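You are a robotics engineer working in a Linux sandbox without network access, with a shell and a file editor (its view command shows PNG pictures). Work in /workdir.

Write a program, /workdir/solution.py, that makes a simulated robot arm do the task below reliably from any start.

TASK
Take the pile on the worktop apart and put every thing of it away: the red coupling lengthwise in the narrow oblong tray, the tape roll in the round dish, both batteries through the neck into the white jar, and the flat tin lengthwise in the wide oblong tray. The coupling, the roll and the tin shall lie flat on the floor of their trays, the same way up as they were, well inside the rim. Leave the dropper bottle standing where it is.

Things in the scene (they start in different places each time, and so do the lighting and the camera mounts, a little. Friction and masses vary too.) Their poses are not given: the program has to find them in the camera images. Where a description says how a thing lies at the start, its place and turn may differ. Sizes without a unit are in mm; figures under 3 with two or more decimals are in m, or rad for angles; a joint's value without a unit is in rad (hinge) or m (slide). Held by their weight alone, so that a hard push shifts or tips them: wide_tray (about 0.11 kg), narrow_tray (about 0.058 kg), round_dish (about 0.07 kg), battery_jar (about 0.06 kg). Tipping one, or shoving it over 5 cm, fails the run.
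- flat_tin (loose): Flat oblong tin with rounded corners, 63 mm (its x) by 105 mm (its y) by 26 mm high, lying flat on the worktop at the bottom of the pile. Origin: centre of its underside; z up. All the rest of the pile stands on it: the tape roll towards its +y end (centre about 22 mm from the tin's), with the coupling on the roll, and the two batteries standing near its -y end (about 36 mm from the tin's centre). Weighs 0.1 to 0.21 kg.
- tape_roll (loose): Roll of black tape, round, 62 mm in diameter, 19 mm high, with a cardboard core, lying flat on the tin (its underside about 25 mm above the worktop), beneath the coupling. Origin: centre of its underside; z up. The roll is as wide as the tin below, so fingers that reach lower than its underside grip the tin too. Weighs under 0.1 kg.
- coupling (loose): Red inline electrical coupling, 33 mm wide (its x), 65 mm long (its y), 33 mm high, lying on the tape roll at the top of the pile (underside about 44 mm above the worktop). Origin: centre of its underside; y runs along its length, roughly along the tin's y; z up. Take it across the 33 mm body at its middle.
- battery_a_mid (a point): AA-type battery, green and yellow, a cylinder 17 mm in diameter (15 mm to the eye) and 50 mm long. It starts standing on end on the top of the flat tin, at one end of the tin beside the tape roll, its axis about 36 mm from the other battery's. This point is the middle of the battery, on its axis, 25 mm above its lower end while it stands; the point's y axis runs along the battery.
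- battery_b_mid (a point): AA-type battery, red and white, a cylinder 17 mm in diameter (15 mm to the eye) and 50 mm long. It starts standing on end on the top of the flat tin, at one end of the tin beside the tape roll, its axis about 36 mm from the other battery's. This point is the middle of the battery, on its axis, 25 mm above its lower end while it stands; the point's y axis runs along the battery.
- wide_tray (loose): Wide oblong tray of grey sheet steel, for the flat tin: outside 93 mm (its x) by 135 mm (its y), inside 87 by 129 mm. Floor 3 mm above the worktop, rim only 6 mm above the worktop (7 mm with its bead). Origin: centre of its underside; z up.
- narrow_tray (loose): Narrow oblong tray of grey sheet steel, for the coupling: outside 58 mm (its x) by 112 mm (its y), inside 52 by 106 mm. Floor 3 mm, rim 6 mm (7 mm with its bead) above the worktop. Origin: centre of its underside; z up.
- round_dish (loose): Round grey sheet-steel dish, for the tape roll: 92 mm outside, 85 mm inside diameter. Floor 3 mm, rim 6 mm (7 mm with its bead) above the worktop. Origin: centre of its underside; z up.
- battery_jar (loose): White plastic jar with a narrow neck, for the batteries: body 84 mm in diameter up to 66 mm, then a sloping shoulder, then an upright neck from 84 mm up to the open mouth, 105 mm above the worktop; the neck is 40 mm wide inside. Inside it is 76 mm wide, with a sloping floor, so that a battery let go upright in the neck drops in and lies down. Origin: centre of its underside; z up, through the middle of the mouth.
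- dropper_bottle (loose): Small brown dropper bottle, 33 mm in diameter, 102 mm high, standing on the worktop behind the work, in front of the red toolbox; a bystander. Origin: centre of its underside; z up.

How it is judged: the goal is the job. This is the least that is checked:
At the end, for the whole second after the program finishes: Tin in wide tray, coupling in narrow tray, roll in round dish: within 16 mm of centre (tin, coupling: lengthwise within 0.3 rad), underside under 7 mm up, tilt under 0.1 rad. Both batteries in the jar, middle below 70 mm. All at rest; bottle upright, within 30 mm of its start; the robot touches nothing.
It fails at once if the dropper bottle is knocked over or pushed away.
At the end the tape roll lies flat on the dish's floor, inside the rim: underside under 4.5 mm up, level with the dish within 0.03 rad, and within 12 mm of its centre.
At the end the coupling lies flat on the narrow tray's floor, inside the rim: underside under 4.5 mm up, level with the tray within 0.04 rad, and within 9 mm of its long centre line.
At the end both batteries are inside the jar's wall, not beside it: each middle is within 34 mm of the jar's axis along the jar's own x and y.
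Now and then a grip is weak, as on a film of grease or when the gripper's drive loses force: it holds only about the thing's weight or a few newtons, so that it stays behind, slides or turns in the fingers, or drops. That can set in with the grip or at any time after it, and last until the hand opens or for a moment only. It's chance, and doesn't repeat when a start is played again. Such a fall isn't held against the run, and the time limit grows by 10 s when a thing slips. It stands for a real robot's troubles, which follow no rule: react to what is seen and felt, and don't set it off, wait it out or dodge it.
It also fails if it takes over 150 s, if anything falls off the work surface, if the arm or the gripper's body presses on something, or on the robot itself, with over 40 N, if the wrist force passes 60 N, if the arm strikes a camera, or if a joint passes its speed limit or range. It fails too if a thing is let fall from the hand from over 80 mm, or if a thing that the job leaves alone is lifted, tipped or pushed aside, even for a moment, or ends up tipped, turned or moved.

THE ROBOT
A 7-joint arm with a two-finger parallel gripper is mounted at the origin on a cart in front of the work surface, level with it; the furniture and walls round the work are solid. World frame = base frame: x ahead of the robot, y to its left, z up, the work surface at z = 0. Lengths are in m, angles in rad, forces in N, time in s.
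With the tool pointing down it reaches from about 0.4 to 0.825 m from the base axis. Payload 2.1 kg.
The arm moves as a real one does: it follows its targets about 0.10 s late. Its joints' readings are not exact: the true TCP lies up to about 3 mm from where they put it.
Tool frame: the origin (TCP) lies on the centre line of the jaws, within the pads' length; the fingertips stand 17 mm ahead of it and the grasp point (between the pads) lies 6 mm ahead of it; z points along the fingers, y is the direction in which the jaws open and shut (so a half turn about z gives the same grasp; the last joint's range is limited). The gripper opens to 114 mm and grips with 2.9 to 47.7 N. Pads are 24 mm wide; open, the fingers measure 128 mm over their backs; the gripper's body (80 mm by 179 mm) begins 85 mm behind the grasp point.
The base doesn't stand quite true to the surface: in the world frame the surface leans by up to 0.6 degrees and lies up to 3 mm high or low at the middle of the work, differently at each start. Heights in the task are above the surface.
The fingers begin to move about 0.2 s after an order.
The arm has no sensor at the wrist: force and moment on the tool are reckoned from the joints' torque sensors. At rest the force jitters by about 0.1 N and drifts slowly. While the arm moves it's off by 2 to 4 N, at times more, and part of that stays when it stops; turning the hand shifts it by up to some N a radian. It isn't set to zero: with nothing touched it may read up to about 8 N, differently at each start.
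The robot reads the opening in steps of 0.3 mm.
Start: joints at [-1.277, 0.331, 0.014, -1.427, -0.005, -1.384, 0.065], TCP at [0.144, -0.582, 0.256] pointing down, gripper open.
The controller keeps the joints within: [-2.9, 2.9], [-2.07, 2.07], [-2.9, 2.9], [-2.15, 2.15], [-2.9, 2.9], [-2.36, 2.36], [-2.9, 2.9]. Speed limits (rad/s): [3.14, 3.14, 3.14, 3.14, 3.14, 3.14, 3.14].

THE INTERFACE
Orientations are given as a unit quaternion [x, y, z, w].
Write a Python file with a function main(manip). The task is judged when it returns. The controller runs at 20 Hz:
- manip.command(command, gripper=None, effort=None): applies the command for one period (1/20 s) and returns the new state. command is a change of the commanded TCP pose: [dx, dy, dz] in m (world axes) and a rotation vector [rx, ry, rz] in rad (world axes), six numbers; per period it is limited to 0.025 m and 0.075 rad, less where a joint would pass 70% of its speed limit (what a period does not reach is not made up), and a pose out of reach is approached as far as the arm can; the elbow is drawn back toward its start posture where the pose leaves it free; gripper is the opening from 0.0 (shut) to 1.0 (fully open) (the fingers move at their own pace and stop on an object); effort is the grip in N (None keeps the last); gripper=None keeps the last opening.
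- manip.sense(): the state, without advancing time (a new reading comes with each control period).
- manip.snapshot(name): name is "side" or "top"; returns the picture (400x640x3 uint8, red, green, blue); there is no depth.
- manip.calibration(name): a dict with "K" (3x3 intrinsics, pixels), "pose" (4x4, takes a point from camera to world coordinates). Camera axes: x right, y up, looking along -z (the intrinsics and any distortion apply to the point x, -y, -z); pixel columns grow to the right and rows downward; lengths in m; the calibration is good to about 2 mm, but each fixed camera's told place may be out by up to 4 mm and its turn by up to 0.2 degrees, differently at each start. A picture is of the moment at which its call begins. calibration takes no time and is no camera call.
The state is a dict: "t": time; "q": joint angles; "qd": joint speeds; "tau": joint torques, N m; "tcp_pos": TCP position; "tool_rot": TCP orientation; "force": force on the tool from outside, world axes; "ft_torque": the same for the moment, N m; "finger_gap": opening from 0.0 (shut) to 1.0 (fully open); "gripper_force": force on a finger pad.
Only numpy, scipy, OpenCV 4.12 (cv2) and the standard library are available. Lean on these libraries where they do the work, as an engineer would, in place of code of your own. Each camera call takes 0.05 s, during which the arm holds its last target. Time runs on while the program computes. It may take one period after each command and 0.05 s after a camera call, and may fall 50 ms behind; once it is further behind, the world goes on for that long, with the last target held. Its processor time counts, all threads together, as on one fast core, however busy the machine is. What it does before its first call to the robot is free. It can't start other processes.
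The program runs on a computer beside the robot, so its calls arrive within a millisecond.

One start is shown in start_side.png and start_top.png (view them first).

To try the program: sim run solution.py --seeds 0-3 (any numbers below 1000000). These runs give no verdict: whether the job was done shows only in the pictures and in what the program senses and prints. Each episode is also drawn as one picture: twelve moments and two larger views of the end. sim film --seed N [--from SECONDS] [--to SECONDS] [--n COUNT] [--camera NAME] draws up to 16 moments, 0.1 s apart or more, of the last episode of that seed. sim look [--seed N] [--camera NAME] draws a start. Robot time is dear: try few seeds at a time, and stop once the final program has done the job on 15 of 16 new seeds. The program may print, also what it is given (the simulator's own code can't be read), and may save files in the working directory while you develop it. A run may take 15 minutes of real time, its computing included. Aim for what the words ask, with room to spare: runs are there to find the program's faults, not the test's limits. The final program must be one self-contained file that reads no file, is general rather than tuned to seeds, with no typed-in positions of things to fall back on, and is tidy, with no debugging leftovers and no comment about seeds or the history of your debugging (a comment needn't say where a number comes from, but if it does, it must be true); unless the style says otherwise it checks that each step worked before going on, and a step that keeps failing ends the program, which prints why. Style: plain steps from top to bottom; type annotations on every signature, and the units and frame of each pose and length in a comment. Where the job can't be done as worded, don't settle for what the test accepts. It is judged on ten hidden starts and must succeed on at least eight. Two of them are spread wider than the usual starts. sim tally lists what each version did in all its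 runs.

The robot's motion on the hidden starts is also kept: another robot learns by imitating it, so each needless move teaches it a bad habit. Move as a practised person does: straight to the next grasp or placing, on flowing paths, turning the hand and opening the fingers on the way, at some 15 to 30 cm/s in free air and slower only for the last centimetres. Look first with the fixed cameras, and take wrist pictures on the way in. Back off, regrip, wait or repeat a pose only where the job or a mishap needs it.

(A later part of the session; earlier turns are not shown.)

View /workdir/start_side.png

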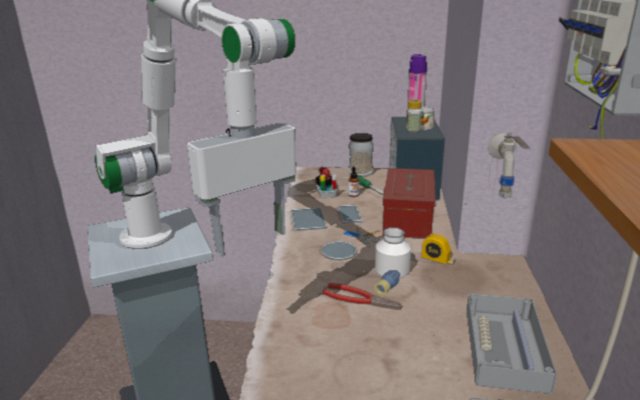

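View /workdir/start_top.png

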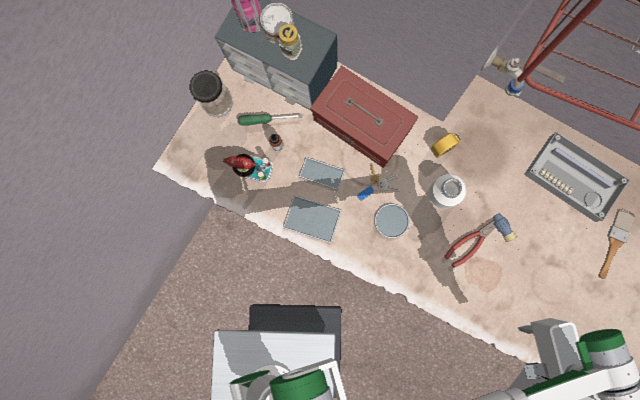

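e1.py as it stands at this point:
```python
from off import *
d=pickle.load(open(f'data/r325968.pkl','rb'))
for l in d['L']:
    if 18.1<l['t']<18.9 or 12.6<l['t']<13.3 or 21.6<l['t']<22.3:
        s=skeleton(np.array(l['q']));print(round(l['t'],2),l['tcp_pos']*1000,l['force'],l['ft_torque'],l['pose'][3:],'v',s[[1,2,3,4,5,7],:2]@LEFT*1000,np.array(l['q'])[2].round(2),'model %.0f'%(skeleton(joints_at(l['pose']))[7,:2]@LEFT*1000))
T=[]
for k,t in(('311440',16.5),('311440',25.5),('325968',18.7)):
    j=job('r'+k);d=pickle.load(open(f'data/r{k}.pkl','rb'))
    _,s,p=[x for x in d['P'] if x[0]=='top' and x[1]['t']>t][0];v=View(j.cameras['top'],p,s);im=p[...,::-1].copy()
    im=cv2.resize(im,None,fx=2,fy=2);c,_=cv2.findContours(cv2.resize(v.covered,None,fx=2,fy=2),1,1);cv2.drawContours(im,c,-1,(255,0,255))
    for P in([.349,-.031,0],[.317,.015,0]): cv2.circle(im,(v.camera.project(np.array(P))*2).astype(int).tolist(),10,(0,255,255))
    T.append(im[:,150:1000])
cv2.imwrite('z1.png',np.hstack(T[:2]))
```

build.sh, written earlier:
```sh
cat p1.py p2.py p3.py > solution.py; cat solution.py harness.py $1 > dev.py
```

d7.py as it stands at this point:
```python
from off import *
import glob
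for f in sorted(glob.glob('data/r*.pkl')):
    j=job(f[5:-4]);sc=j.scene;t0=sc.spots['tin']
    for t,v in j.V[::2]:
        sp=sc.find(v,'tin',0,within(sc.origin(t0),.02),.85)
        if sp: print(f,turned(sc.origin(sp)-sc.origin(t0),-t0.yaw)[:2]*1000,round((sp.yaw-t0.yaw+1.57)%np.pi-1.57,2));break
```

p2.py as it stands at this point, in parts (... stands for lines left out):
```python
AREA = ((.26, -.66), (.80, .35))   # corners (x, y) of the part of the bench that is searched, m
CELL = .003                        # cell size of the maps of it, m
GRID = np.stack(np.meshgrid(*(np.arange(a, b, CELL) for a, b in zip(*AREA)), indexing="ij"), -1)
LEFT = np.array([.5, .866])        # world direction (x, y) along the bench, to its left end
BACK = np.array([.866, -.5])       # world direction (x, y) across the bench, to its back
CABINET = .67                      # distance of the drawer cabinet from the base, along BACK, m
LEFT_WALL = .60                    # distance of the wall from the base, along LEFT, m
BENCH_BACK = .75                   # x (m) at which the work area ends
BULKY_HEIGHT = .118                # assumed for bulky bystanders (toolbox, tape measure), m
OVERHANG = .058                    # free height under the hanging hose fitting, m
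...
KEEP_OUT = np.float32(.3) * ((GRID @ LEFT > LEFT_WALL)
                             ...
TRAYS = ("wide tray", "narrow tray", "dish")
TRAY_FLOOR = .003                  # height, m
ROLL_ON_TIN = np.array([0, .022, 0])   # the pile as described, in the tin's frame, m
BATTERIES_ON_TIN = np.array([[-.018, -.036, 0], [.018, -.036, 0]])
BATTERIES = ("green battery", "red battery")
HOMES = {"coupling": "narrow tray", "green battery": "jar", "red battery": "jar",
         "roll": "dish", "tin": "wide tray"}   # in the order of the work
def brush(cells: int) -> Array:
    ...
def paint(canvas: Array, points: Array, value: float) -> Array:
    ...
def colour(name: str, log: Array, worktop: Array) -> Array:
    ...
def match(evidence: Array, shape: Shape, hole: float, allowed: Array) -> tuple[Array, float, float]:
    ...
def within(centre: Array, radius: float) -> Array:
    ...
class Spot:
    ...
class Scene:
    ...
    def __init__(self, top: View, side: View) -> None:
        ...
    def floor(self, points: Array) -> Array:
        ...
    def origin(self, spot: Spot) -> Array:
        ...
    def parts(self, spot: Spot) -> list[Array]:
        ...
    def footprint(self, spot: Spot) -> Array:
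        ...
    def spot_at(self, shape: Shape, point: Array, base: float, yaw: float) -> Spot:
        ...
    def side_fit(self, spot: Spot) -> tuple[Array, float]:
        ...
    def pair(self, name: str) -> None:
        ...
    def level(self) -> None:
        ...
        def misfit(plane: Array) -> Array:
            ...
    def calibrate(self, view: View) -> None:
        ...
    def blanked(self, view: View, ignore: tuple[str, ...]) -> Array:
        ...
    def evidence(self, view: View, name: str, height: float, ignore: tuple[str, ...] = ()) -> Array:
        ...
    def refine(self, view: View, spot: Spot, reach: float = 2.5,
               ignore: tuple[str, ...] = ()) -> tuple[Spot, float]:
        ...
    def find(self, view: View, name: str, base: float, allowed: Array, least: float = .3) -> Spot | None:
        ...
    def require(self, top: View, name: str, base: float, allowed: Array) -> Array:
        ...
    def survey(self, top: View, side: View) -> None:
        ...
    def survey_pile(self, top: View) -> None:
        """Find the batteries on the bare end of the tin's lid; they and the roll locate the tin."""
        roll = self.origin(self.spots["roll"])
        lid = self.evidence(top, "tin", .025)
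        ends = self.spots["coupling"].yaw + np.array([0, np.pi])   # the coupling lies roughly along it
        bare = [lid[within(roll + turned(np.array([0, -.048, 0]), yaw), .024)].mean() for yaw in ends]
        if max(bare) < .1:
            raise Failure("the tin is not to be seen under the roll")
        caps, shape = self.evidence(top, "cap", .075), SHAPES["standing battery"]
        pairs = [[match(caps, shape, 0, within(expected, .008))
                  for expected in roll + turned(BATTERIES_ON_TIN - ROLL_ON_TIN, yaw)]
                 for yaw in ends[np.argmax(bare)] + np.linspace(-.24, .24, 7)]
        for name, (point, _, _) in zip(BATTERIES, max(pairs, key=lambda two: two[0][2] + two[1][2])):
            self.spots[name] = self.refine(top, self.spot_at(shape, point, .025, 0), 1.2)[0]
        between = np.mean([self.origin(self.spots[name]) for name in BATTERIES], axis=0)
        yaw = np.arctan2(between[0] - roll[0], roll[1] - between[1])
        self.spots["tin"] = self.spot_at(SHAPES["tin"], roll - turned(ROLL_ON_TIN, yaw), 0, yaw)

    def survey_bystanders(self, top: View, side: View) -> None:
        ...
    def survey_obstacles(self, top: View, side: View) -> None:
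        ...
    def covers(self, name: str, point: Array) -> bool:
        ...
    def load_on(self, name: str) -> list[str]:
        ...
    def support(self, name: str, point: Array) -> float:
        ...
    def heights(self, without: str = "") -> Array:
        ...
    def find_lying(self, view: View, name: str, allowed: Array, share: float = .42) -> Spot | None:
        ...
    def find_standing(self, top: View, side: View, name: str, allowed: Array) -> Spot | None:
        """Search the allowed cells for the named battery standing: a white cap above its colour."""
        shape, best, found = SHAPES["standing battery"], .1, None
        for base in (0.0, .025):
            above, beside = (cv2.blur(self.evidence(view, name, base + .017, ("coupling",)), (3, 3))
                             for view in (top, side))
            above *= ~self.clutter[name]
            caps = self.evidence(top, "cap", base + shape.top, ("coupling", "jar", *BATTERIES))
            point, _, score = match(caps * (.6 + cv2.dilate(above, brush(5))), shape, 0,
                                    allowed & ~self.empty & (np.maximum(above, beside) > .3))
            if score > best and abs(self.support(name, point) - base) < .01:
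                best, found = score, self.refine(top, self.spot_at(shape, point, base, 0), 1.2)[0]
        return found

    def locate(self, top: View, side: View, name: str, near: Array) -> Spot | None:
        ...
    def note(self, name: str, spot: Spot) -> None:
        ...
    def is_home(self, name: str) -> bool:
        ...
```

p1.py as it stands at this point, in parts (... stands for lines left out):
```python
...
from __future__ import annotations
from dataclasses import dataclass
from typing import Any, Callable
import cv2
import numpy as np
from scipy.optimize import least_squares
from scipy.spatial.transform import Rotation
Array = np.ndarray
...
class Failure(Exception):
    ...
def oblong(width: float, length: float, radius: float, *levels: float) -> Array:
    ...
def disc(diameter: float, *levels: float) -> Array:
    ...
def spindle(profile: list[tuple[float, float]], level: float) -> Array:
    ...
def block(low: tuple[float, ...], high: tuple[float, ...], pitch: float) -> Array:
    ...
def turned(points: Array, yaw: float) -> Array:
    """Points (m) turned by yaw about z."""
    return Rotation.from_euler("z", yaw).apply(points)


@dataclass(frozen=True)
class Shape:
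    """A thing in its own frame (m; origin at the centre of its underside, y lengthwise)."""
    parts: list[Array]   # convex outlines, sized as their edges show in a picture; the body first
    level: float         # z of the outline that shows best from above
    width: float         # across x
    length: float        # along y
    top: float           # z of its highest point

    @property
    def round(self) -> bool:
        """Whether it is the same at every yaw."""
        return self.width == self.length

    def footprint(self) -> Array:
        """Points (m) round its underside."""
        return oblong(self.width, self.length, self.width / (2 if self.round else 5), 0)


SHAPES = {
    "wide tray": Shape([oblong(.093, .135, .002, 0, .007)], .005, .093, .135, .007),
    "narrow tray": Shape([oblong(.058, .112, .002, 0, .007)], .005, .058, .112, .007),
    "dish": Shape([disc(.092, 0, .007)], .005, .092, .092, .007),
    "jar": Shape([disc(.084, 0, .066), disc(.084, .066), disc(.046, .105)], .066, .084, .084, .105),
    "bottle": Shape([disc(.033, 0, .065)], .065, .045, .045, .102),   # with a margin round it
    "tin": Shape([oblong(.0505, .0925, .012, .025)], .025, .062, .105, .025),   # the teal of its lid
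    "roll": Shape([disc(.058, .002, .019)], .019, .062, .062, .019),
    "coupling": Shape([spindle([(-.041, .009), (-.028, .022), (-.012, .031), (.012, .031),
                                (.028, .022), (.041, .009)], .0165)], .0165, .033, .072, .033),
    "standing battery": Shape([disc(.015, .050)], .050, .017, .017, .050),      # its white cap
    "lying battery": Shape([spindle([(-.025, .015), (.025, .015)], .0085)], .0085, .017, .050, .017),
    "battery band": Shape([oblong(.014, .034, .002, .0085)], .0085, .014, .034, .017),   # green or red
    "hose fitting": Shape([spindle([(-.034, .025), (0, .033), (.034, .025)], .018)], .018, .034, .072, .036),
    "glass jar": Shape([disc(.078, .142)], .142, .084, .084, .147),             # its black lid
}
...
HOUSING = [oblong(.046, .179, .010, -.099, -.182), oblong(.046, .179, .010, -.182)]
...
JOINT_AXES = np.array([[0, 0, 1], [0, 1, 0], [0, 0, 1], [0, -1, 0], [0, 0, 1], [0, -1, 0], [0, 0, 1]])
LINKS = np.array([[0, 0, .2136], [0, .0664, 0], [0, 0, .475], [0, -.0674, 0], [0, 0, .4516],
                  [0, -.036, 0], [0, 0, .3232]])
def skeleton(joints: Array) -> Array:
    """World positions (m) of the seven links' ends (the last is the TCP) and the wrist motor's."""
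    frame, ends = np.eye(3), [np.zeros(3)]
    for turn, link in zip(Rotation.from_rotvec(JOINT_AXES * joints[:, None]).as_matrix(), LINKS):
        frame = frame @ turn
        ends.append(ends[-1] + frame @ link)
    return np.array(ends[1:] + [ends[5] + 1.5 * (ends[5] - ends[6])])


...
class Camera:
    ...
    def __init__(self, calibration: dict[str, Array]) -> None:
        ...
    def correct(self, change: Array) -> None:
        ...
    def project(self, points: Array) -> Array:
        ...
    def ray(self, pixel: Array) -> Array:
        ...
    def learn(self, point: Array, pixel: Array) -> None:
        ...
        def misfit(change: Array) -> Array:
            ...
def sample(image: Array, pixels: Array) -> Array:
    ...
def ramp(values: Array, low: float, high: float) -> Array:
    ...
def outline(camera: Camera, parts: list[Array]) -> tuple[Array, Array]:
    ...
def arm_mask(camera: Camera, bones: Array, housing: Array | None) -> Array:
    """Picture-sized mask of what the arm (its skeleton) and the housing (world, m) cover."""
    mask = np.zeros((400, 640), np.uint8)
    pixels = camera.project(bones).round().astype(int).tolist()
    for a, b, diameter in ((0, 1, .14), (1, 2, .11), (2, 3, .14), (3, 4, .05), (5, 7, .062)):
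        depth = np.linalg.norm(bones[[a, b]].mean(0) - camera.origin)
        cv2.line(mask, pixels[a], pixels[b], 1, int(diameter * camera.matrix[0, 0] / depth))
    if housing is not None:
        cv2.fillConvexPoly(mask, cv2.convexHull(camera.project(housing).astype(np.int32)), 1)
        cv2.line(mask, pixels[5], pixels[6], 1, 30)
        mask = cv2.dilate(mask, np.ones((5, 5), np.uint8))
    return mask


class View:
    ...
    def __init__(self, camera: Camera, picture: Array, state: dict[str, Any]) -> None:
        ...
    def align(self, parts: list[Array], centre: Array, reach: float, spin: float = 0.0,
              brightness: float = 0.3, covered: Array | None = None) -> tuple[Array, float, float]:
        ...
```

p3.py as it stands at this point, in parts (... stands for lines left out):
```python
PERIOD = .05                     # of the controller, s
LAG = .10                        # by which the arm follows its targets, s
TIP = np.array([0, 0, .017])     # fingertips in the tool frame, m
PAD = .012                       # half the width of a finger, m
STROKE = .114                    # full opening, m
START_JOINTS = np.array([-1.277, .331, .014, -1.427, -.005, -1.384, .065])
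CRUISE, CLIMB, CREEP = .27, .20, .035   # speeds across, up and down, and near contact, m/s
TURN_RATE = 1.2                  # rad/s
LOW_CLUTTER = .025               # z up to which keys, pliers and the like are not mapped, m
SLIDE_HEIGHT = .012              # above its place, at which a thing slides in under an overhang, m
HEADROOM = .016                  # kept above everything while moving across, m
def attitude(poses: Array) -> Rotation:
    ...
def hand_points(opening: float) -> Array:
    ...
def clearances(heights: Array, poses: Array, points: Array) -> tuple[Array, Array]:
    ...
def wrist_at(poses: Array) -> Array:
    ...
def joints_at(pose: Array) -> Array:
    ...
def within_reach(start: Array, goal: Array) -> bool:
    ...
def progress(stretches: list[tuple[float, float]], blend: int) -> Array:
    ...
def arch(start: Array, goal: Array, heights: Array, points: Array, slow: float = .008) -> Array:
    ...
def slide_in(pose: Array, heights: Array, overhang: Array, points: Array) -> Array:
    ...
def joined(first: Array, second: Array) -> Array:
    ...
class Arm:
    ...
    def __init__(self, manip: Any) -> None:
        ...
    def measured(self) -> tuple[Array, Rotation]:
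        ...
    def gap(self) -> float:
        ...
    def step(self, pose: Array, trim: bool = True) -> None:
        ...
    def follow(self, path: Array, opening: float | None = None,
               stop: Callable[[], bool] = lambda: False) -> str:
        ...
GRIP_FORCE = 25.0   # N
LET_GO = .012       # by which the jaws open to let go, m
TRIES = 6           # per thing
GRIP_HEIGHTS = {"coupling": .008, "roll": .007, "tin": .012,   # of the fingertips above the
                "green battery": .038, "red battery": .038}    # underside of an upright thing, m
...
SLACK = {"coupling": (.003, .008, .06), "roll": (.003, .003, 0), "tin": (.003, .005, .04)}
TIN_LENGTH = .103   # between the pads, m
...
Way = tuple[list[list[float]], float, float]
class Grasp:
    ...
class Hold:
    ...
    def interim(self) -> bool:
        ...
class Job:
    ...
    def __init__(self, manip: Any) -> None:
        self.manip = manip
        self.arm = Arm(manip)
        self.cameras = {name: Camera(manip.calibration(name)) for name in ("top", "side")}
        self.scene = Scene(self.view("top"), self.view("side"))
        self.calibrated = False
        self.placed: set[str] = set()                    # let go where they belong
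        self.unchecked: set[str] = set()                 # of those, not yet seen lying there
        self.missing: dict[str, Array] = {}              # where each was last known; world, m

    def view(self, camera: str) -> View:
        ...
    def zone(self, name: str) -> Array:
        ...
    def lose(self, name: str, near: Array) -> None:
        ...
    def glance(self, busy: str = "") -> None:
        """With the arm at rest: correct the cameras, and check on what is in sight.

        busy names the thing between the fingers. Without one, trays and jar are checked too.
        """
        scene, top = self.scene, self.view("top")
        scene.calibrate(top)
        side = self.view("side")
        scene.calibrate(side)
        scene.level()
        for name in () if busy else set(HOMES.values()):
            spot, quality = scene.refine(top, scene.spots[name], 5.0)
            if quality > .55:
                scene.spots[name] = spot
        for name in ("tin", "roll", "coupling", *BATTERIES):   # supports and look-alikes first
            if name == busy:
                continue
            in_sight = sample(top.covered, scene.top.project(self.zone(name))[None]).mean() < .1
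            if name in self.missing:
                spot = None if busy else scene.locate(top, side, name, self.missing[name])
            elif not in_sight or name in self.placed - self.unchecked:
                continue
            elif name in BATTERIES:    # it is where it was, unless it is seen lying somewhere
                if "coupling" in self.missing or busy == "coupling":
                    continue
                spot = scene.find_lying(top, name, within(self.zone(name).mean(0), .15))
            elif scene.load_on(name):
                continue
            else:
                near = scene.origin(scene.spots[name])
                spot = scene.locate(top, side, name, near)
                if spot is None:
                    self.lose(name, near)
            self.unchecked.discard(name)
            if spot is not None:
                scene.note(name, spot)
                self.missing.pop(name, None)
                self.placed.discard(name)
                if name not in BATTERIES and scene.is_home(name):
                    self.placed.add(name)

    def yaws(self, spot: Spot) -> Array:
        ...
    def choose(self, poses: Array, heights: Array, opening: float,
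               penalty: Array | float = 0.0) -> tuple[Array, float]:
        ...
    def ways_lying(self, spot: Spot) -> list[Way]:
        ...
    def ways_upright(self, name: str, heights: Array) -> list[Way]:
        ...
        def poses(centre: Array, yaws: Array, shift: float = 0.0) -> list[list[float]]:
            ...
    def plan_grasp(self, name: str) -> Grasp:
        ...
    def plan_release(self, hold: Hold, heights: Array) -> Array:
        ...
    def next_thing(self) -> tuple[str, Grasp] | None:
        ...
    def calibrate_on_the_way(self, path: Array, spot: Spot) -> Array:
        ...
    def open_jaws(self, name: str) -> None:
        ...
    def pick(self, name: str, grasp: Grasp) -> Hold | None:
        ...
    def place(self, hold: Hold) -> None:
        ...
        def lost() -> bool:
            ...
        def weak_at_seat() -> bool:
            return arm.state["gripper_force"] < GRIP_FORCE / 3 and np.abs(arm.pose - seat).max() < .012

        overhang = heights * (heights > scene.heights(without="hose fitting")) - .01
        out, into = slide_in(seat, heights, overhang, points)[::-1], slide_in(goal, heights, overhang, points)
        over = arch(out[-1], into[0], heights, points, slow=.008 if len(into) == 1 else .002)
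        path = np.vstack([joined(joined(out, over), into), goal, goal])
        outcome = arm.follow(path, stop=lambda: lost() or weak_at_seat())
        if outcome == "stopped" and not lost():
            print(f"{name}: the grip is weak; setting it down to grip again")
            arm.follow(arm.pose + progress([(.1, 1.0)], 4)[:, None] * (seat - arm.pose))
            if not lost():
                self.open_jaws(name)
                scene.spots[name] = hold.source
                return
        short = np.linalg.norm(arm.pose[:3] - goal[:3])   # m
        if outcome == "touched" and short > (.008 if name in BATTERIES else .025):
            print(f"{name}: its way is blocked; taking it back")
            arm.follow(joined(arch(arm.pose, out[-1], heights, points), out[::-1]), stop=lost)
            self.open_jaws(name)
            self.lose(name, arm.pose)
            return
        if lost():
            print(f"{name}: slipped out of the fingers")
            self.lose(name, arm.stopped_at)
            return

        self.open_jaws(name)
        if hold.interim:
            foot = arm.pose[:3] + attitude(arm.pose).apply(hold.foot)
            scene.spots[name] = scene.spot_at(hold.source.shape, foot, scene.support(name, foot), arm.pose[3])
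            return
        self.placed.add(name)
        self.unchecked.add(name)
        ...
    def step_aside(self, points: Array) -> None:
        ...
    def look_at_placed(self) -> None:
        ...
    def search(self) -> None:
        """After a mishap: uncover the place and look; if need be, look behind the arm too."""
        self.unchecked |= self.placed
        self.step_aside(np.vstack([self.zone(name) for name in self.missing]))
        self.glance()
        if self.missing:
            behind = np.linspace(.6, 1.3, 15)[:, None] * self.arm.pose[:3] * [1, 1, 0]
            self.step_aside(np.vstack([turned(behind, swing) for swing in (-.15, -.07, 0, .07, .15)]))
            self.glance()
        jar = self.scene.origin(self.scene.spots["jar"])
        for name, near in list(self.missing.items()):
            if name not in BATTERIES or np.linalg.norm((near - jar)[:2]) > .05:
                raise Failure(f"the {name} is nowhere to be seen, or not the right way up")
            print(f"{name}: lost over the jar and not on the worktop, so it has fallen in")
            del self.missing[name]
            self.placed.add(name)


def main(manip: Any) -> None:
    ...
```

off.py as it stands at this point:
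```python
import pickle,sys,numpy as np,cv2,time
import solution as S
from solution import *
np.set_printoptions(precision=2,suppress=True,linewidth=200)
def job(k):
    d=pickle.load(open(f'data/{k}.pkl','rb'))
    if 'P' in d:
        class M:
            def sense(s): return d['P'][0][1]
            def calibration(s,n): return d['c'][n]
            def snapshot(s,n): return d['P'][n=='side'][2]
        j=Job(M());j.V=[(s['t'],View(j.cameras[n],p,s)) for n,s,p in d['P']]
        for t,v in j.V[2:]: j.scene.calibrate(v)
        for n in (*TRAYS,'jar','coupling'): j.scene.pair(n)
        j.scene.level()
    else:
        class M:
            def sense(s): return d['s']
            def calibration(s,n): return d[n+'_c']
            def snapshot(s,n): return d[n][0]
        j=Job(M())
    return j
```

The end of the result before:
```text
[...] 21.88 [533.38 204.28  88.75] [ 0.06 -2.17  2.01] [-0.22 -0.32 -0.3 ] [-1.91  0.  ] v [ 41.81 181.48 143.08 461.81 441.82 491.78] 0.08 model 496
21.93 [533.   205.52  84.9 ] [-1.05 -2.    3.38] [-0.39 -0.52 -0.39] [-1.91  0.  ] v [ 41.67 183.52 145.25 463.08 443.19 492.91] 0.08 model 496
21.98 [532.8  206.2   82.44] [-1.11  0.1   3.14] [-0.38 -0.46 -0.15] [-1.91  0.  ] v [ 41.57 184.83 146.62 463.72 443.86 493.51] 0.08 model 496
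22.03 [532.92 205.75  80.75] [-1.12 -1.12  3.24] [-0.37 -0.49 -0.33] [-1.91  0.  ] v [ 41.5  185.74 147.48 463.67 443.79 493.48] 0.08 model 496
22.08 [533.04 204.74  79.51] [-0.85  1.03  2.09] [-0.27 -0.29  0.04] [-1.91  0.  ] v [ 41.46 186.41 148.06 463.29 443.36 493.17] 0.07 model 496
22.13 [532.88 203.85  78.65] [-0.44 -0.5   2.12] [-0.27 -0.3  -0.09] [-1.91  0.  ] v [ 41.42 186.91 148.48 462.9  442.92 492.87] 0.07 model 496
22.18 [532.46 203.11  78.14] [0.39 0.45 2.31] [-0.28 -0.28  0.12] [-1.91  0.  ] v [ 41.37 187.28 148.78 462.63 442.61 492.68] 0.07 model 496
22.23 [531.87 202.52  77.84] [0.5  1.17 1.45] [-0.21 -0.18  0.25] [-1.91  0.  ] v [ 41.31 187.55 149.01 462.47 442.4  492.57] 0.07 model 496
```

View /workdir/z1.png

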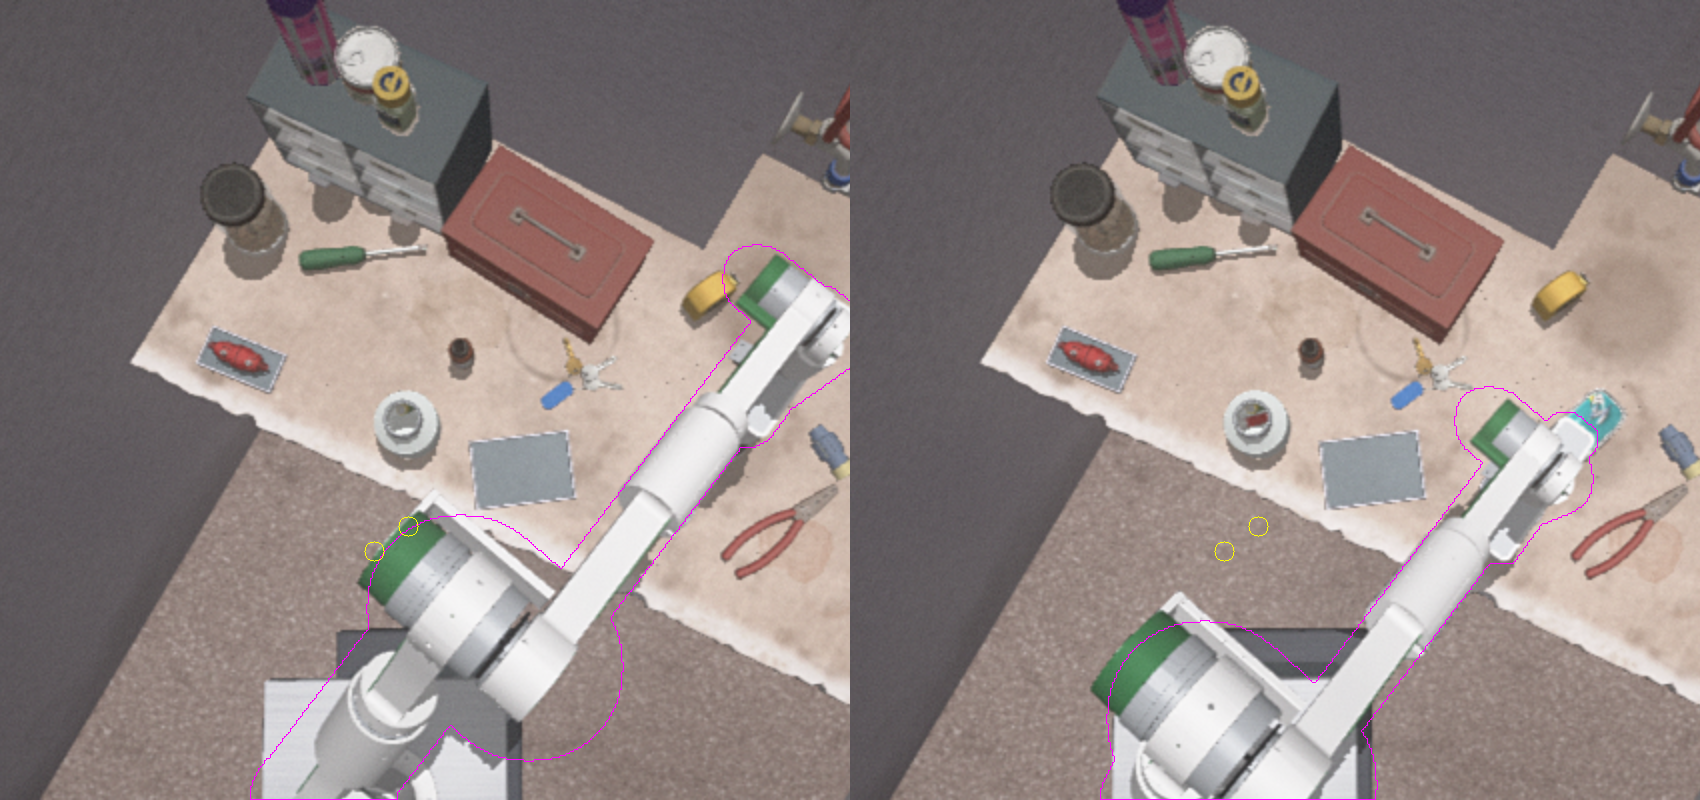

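```bash
cd /workdir && cat > e9.py <<'E'
from off import *
j=job('r325968');sc=j.scene;d=pickle.load(open(f'data/r325968.pkl','rb'));T=[]
print({n:((sc.origin(s)*1000).round(),round(s.yaw,2)) for n,s in sc.spots.items()})
for n,c,p in(('top',sc.top,d['P'][0][2]),('side',sc.side,d['P'][1][2])):
    u=c.project(sc.origin(sc.spots['tin'])+[0,0,.04]).astype(int)-30;im=cv2.resize(p[u[1]:u[1]+60,u[0]:u[0]+60,::-1],None,fx=10,fy=10,interpolation=cv2.INTER_CUBIC)
    for m in('roll','tin',*BATTERIES):
        for q in outline(c,sc.parts(sc.spots[m]))[0]: cv2.circle(im,((q-u)*10+5).astype(int).tolist(),1,(255,0,255),-1)
    T.append(im)
v=j.V[0][1];a,b=((sc.origin(sc.spots['tin'])[:2]-AREA[0])/CELL).astype(int)
T.append(cv2.resize(np.dstack([sc.evidence(v,'cap',.075)[a-25:a+25,b-25:b+25][::-1,::-1]*255]*3).astype('u1'),(600,600)))
cv2.imwrite('z1.png',np.hstack(T))
E
python e9.py
```

View /workdir/z1.png

```text
{'coupling': (array([516., 136.,  42.]), np.float64(2.63)), 'roll': (array([519., 140.,  23.]), np.float64(0.0)), 'wide tray': (array([ 476., -457.,   -2.]), np.float64(0.34)), 'narrow tray': (array([ 456., -286.,   -2.]), np.float64(2.77)), 'dish': (array([646., -53.,  -3.]), np.float64(0.0)), 'jar': (array([ 559., -141.,   -2.]), np.float64(0.0)), 'green battery': (array([559., 185.,  23.]), np.float64(0.0)), 'red battery': (array([511., 199.,  23.]), np.float64(0.0)), 'tin': (array([525., 161.,  -2.]), np.float64(2.84)), 'bottle': (array([549., -50.,  -2.]), 0), 'glass jar': (array([770., 179.,  -3.]), np.float64(0.0)), 'hose fitting': (array([ 438., -579.,   56.]), np.float64(2.08))}
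```

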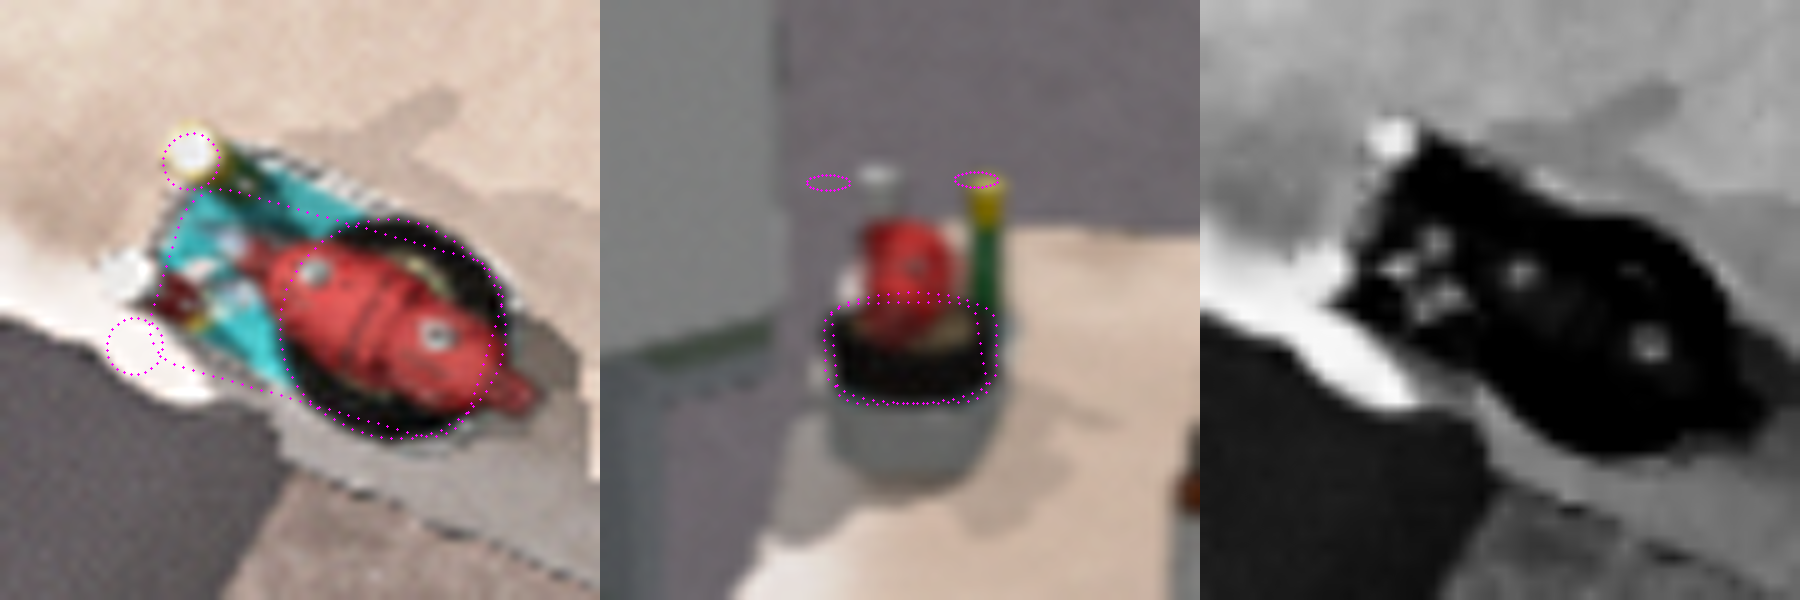

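```bash
cd /workdir && cat > e10.py <<'E'
from off import *
import glob
from multiprocessing import Pool
K=[f'g{k}' for k in range(48)]+sorted(f[5:-4] for f in glob.glob('data/r*.pkl'))
def one(k):
    try: sc=job(k).scene
    except Exception as e: return k,None
    return k,np.array([sc.origin(sc.spots[n])[:2] for n in BATTERIES])*1000
R=dict(Pool(4).map(one,K))
if sys.argv[1]=='save': pickle.dump(R,open('b.pkl','wb'))
else:
    B=pickle.load(open('b.pkl','rb'))
    for k in B:
        if R[k] is None or B[k] is None: print(k,'none',R[k] is None);continue
        e=np.linalg.norm(R[k]-B[k],axis=1)
        if e.max()>1: print(k,e,R[k].ravel(),np.linalg.norm(np.diff(R[k],axis=0)),np.linalg.norm(np.diff(B[k],axis=0)))
print(len(R),np.sort([np.linalg.norm(np.diff(r,axis=0)) for r in R.values() if r is not None]).round())
E
python e10.py save; python - <<'E'
def rep(s,a,b):
    assert s.count(a)==1,(a,s.count(a));return s.replace(a,b)
s=open('/workdir/p2.py').read()
a=s.index('        caps, shape = self.evidence(top, "cap", .075)');b=s.index('        between = np.mean')
s=s[:a]+'''        # A battery is a white cap above a coloured body, at a known distance from the other one.
        shape, caps = SHAPES["standing battery"], self.evidence(top, "cap", .075)
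        bodies = [cv2.blur(self.evidence(top, name, .042, ("coupling",)), (3, 3)) for name in BATTERIES]
        pairs = []
        for yaw in ends[np.argmax(bare)] + np.linspace(-.24, .24, 7):
            (first, _, one), (second, _, two) = (
                match(caps * (.6 + cv2.dilate(body, brush(5))), shape, 0, within(expected, .008))
                for body, expected in zip(bodies, roll + turned(BATTERIES_ON_TIN - ROLL_ON_TIN, yaw)))
            apart = np.linalg.norm(first - second) - np.ptp(BATTERIES_ON_TIN[:, 0])
            pairs.append((one + two - (apart / .015) ** 2, first, second))
        for name, point in zip(BATTERIES, max(pairs, key=lambda pair: pair[0])[1:]):
            self.spots[name] = self.refine(top, self.spot_at(shape, point, .025, 0), 1.2)[0]
'''+s[b:]
open('/workdir/p2.py','w').write(s)
s=open('/workdir/p1.py').read()
s=rep(s,'''(the last is the TCP) and the wrist motor's."""''','''(the last is the TCP), then of the far ends of
    the wrist's and the elbow's motors."""''')
s=rep(s,'[ends[5] + 1.5 * (ends[5] - ends[6])])','[ends[5] + 1.5 * (ends[5] - ends[6]), ends[3] + .5 * (ends[3] - ends[4])])')
s=rep(s,'(2, 3, .14)','(8, 3, .14)')
open('/workdir/p1.py','w').write(s)
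s=open('/workdir/p3.py').read()
s=rep(s,'''        self.missing: dict''','''        self.let_go: set[str] = set()                    # ever let go where they belong
        self.missing: dict''')
s=rep(s,'''        self.placed.add(name)
        self.unchecked.add(name)
''','''        for names in (self.placed, self.unchecked, self.let_go):
            names.add(name)
''')
s=rep(s,'''            if name not in BATTERIES or np.linalg.norm((near - jar)[:2]) > .05:
''','''            over_jar = name in self.let_go or np.linalg.norm((near - jar)[:2]) < .05
            if name not in BATTERIES or not over_jar:
''')
s=rep(s,'lost over the jar and not on the worktop, so it has fallen in','it left the hand over the jar and is not on the worktop, so it is inside')
open('/workdir/p3.py','w').write(s)
E
sh build.sh; python e10.py cmp; python d3.py | grep -E 'FAIL|battery [0-9]'; python e1.py >/dev/null
```

View /workdir/z1.png

```text
79 [31. 32. 32. 32. 32. 33. 33. 34. 34. 34. 34. 34. 34. 34. 34. 34. 35. 35. 35. 35. 35. 35. 35. 35. 35. 35. 35. 35. 35. 35. 35. 35. 35. 35. 35. 36. 36. 36. 36. 36. 36. 36. 36. 36. 36. 36. 36. 36. 36.
 37. 37. 37. 37. 37. 37. 37. 37. 37. 37. 37. 37. 37. 37. 37. 37. 37. 37. 38. 38. 38. 38. 38. 38. 38. 38. 39. 39. 39. 51.]
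g19 [1.59 0.  ] [574.14 132.3  547.63 154.74] 34.73061144039552 36.1205453249698
g20 [5.07 0.05] [ 504.9  -464.37  505.38 -433.19] 31.191200861917732 36.263540055211934
g32 [7.02 0.41] [629.44 157.21 596.64 169.13] 34.89750830525777 36.64923550875877
g36 [4. 0.] [638.73 118.04 612.72 140.65] 34.46331582599063 36.63463972313986
r312411 [4.49 0.19] [545.33 -82.56 507.82 -84.32] 37.548561164587476 33.51448261285425
r325968 [ 0.53 19.79] [559.33 185.05 530.38 200.5 ] 32.81192086798993 50.98149007329845
r344162 [4.79 0.  ] [ 391.81 -382.95  427.97 -373.79] 37.30189688788382 37.28022450847541
79 [31. 31. 32. 32. 32. 32. 33. 33. 34. 34. 34. 34. 34. 34. 34. 34. 34. 34. 34. 35. 35. 35. 35. 35. 35. 35. 35. 35. 35. 35. 35. 35. 35. 35. 35. 35. 35. 35. 35. 36. 36. 36. 36. 36. 36. 36. 36. 36. 36.
 36. 36. 37. 37. 37. 37. 37. 37. 37. 37. 37. 37. 37. 37. 37. 37. 37. 37. 37. 38. 38. 38. 38. 38. 38. 38. 38. 38. 38. 39.]
     cool: green battery 3
     bright: green battery 3
     dark: green battery 3
     warm: green battery 3
     warm: green battery 5
     bright: green battery 5
     cool: green battery 5
```

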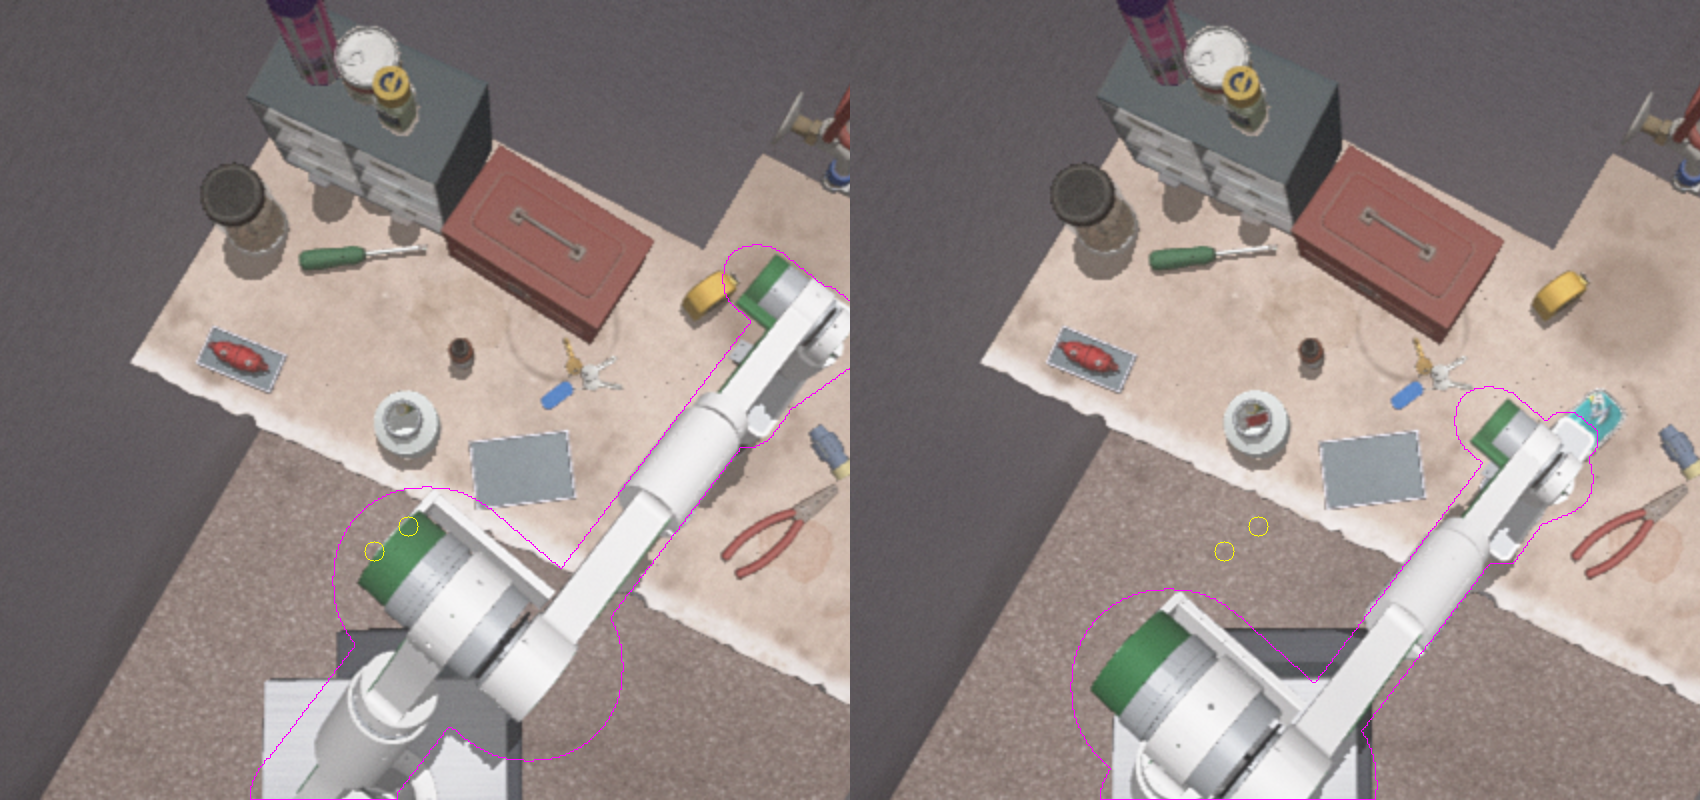

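```bash
cd /workdir && cat > e11.py <<'E'
from off import *
B=pickle.load(open('b.pkl','rb'));T=[]
for k in sys.argv[1:]:
    j=job(k);sc=j.scene;d=pickle.load(open(f'data/{k}.pkl','rb'));p=d['P'][0][2] if 'P' in d else d['top'][0]
    u=(sum(sc.spots[n].pixel for n in BATTERIES)/2).astype(int)-15;im=cv2.resize(p[u[1]:u[1]+30,u[0]:u[0]+30,::-1],None,fx=14,fy=14,interpolation=cv2.INTER_CUBIC)
    for m,b in zip(BATTERIES,B[k]):
        for s,c in((sc.spot_at(SHAPES['standing battery'],b/1000,.025,0),(255,0,0)),(sc.spots[m],(255,0,255))):
            for q in outline(sc.top,sc.parts(s))[0]: cv2.circle(im,((q-u)*14+7).astype(int).tolist(),1,c,-1)
    cv2.putText(im,k,(5,25),0,.8,(0,0,0),2);T.append(im)
T+=[T[0]*0]*(-len(T)%4);cv2.imwrite('z1.png',np.vstack([np.hstack(T[i:i+4]) for i in range(0,len(T),4)]))
E
python e11.py g19 g20 g32 g36 r312411 r325968 r344162 g39
```

View /workdir/z1.png

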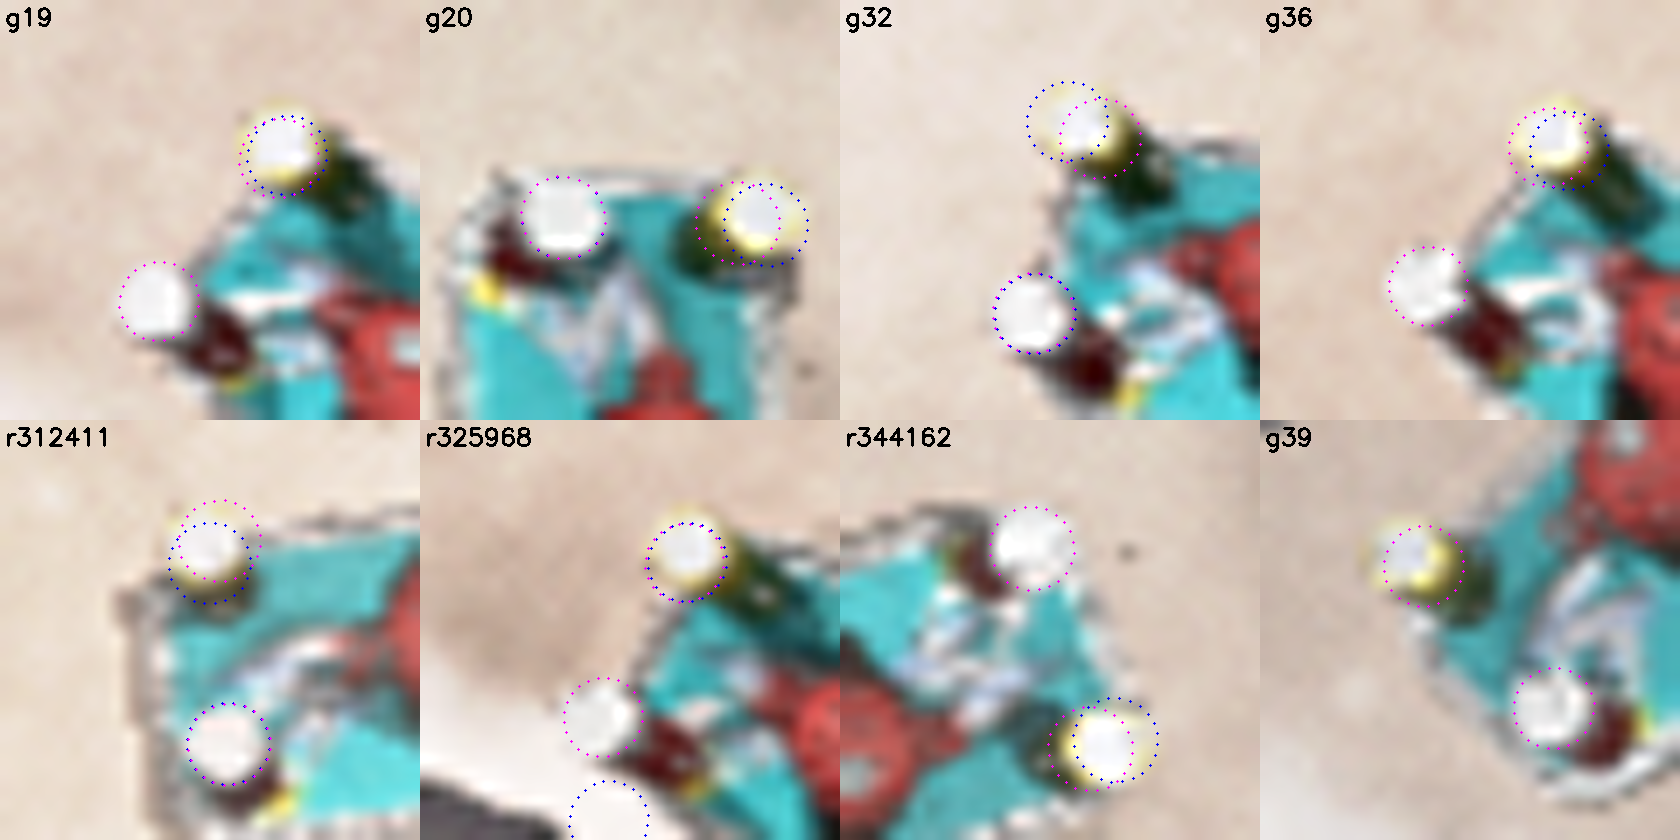

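```bash
cd /workdir && python - <<'E'
def rep(s,a,b):
    assert s.count(a)==1,(a,s.count(a));return s.replace(a,b)
s=open('p1.py').read()
s=rep(s,'''    "standing battery": Shape([disc(.015, .050)], .050, .017, .017, .050),      # its white cap
''','''    "green battery": Shape([disc(.0105, .050)], .050, .017, .017, .050),        # standing: its white cap
    "red battery": Shape([disc(.015, .050)], .050, .017, .017, .050),
''')
open('p1.py','w').write(s)
s=open('p2.py').read()
s=rep(s,'shape, caps = SHAPES["standing battery"], self.evidence(top, "cap", .075)','caps = self.evidence(top, "cap", .075)')
s=rep(s,'''        bodies = [cv2.blur(self.evidence(top, name, .042, ("coupling",)), (3, 3)) for name in BATTERIES]
''','''        bodies = [cv2.blur(self.evidence(top, name, .042, ("coupling",)), (3, 3)) for name in BATTERIES]
        maps = [caps * (.6 + cv2.dilate(body, brush(5))) for body in bodies]
''')
s=rep(s,'''            (first, _, one), (second, _, two) = (
                match(caps * (.6 + cv2.dilate(body, brush(5))), shape, 0, within(expected, .008))
                for body, expected in zip(bodies, roll + turned(BATTERIES_ON_TIN - ROLL_ON_TIN, yaw)))
''','''            places = roll + turned(BATTERIES_ON_TIN - ROLL_ON_TIN, yaw)
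            (first, _, one), (second, _, two) = (match(each, SHAPES[name], 0, within(place, .008))
                                                 for name, each, place in zip(BATTERIES, maps, places))
''')
s=rep(s,'self.spots[name] = self.refine(top, self.spot_at(shape, point, .025, 0), 1.2)[0]','self.spots[name] = self.refine(top, self.spot_at(SHAPES[name], point, .025, 0), 1.2)[0]')
s=rep(s,'SHAPES["standing battery"], .1, None','SHAPES[name], .1, None')
open('p2.py','w').write(s)
E
sed -i "s/SHAPES\['standing battery'\]/SHAPES['red battery']/" e11.py; grep -n "standing battery" p?.py; sh build.sh; python e10.py cmp | tail -2;  python d3.py | grep -E 'FAIL|battery [0-9]'; python e11.py g19 g20 g32 g36 r312411 r325968 r344162 g39 g1 g2 g5 g8 g29 g44 g46 g23
```

View /workdir/z1.png

```text
79 [33. 33. 33. 33. 33. 33. 33. 33. 34. 34. 34. 34. 34. 34. 34. 34. 34. 34. 34. 34. 35. 35. 35. 35. 35. 35. 35. 36. 36. 36. 36. 36. 36. 36. 36. 36. 36. 36. 36. 36. 36. 37. 37. 37. 37. 37. 37. 37. 37.
 37. 37. 37. 37. 37. 37. 37. 37. 37. 38. 38. 38. 38. 38. 38. 38. 38. 38. 38. 38. 38. 38. 38. 38. 38. 39. 39. 40. 40. 41.]
     bright: green battery 7
     dark: green battery 4
     dark: green battery 4
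     bright: green battery 4
     cool: green battery 4
```

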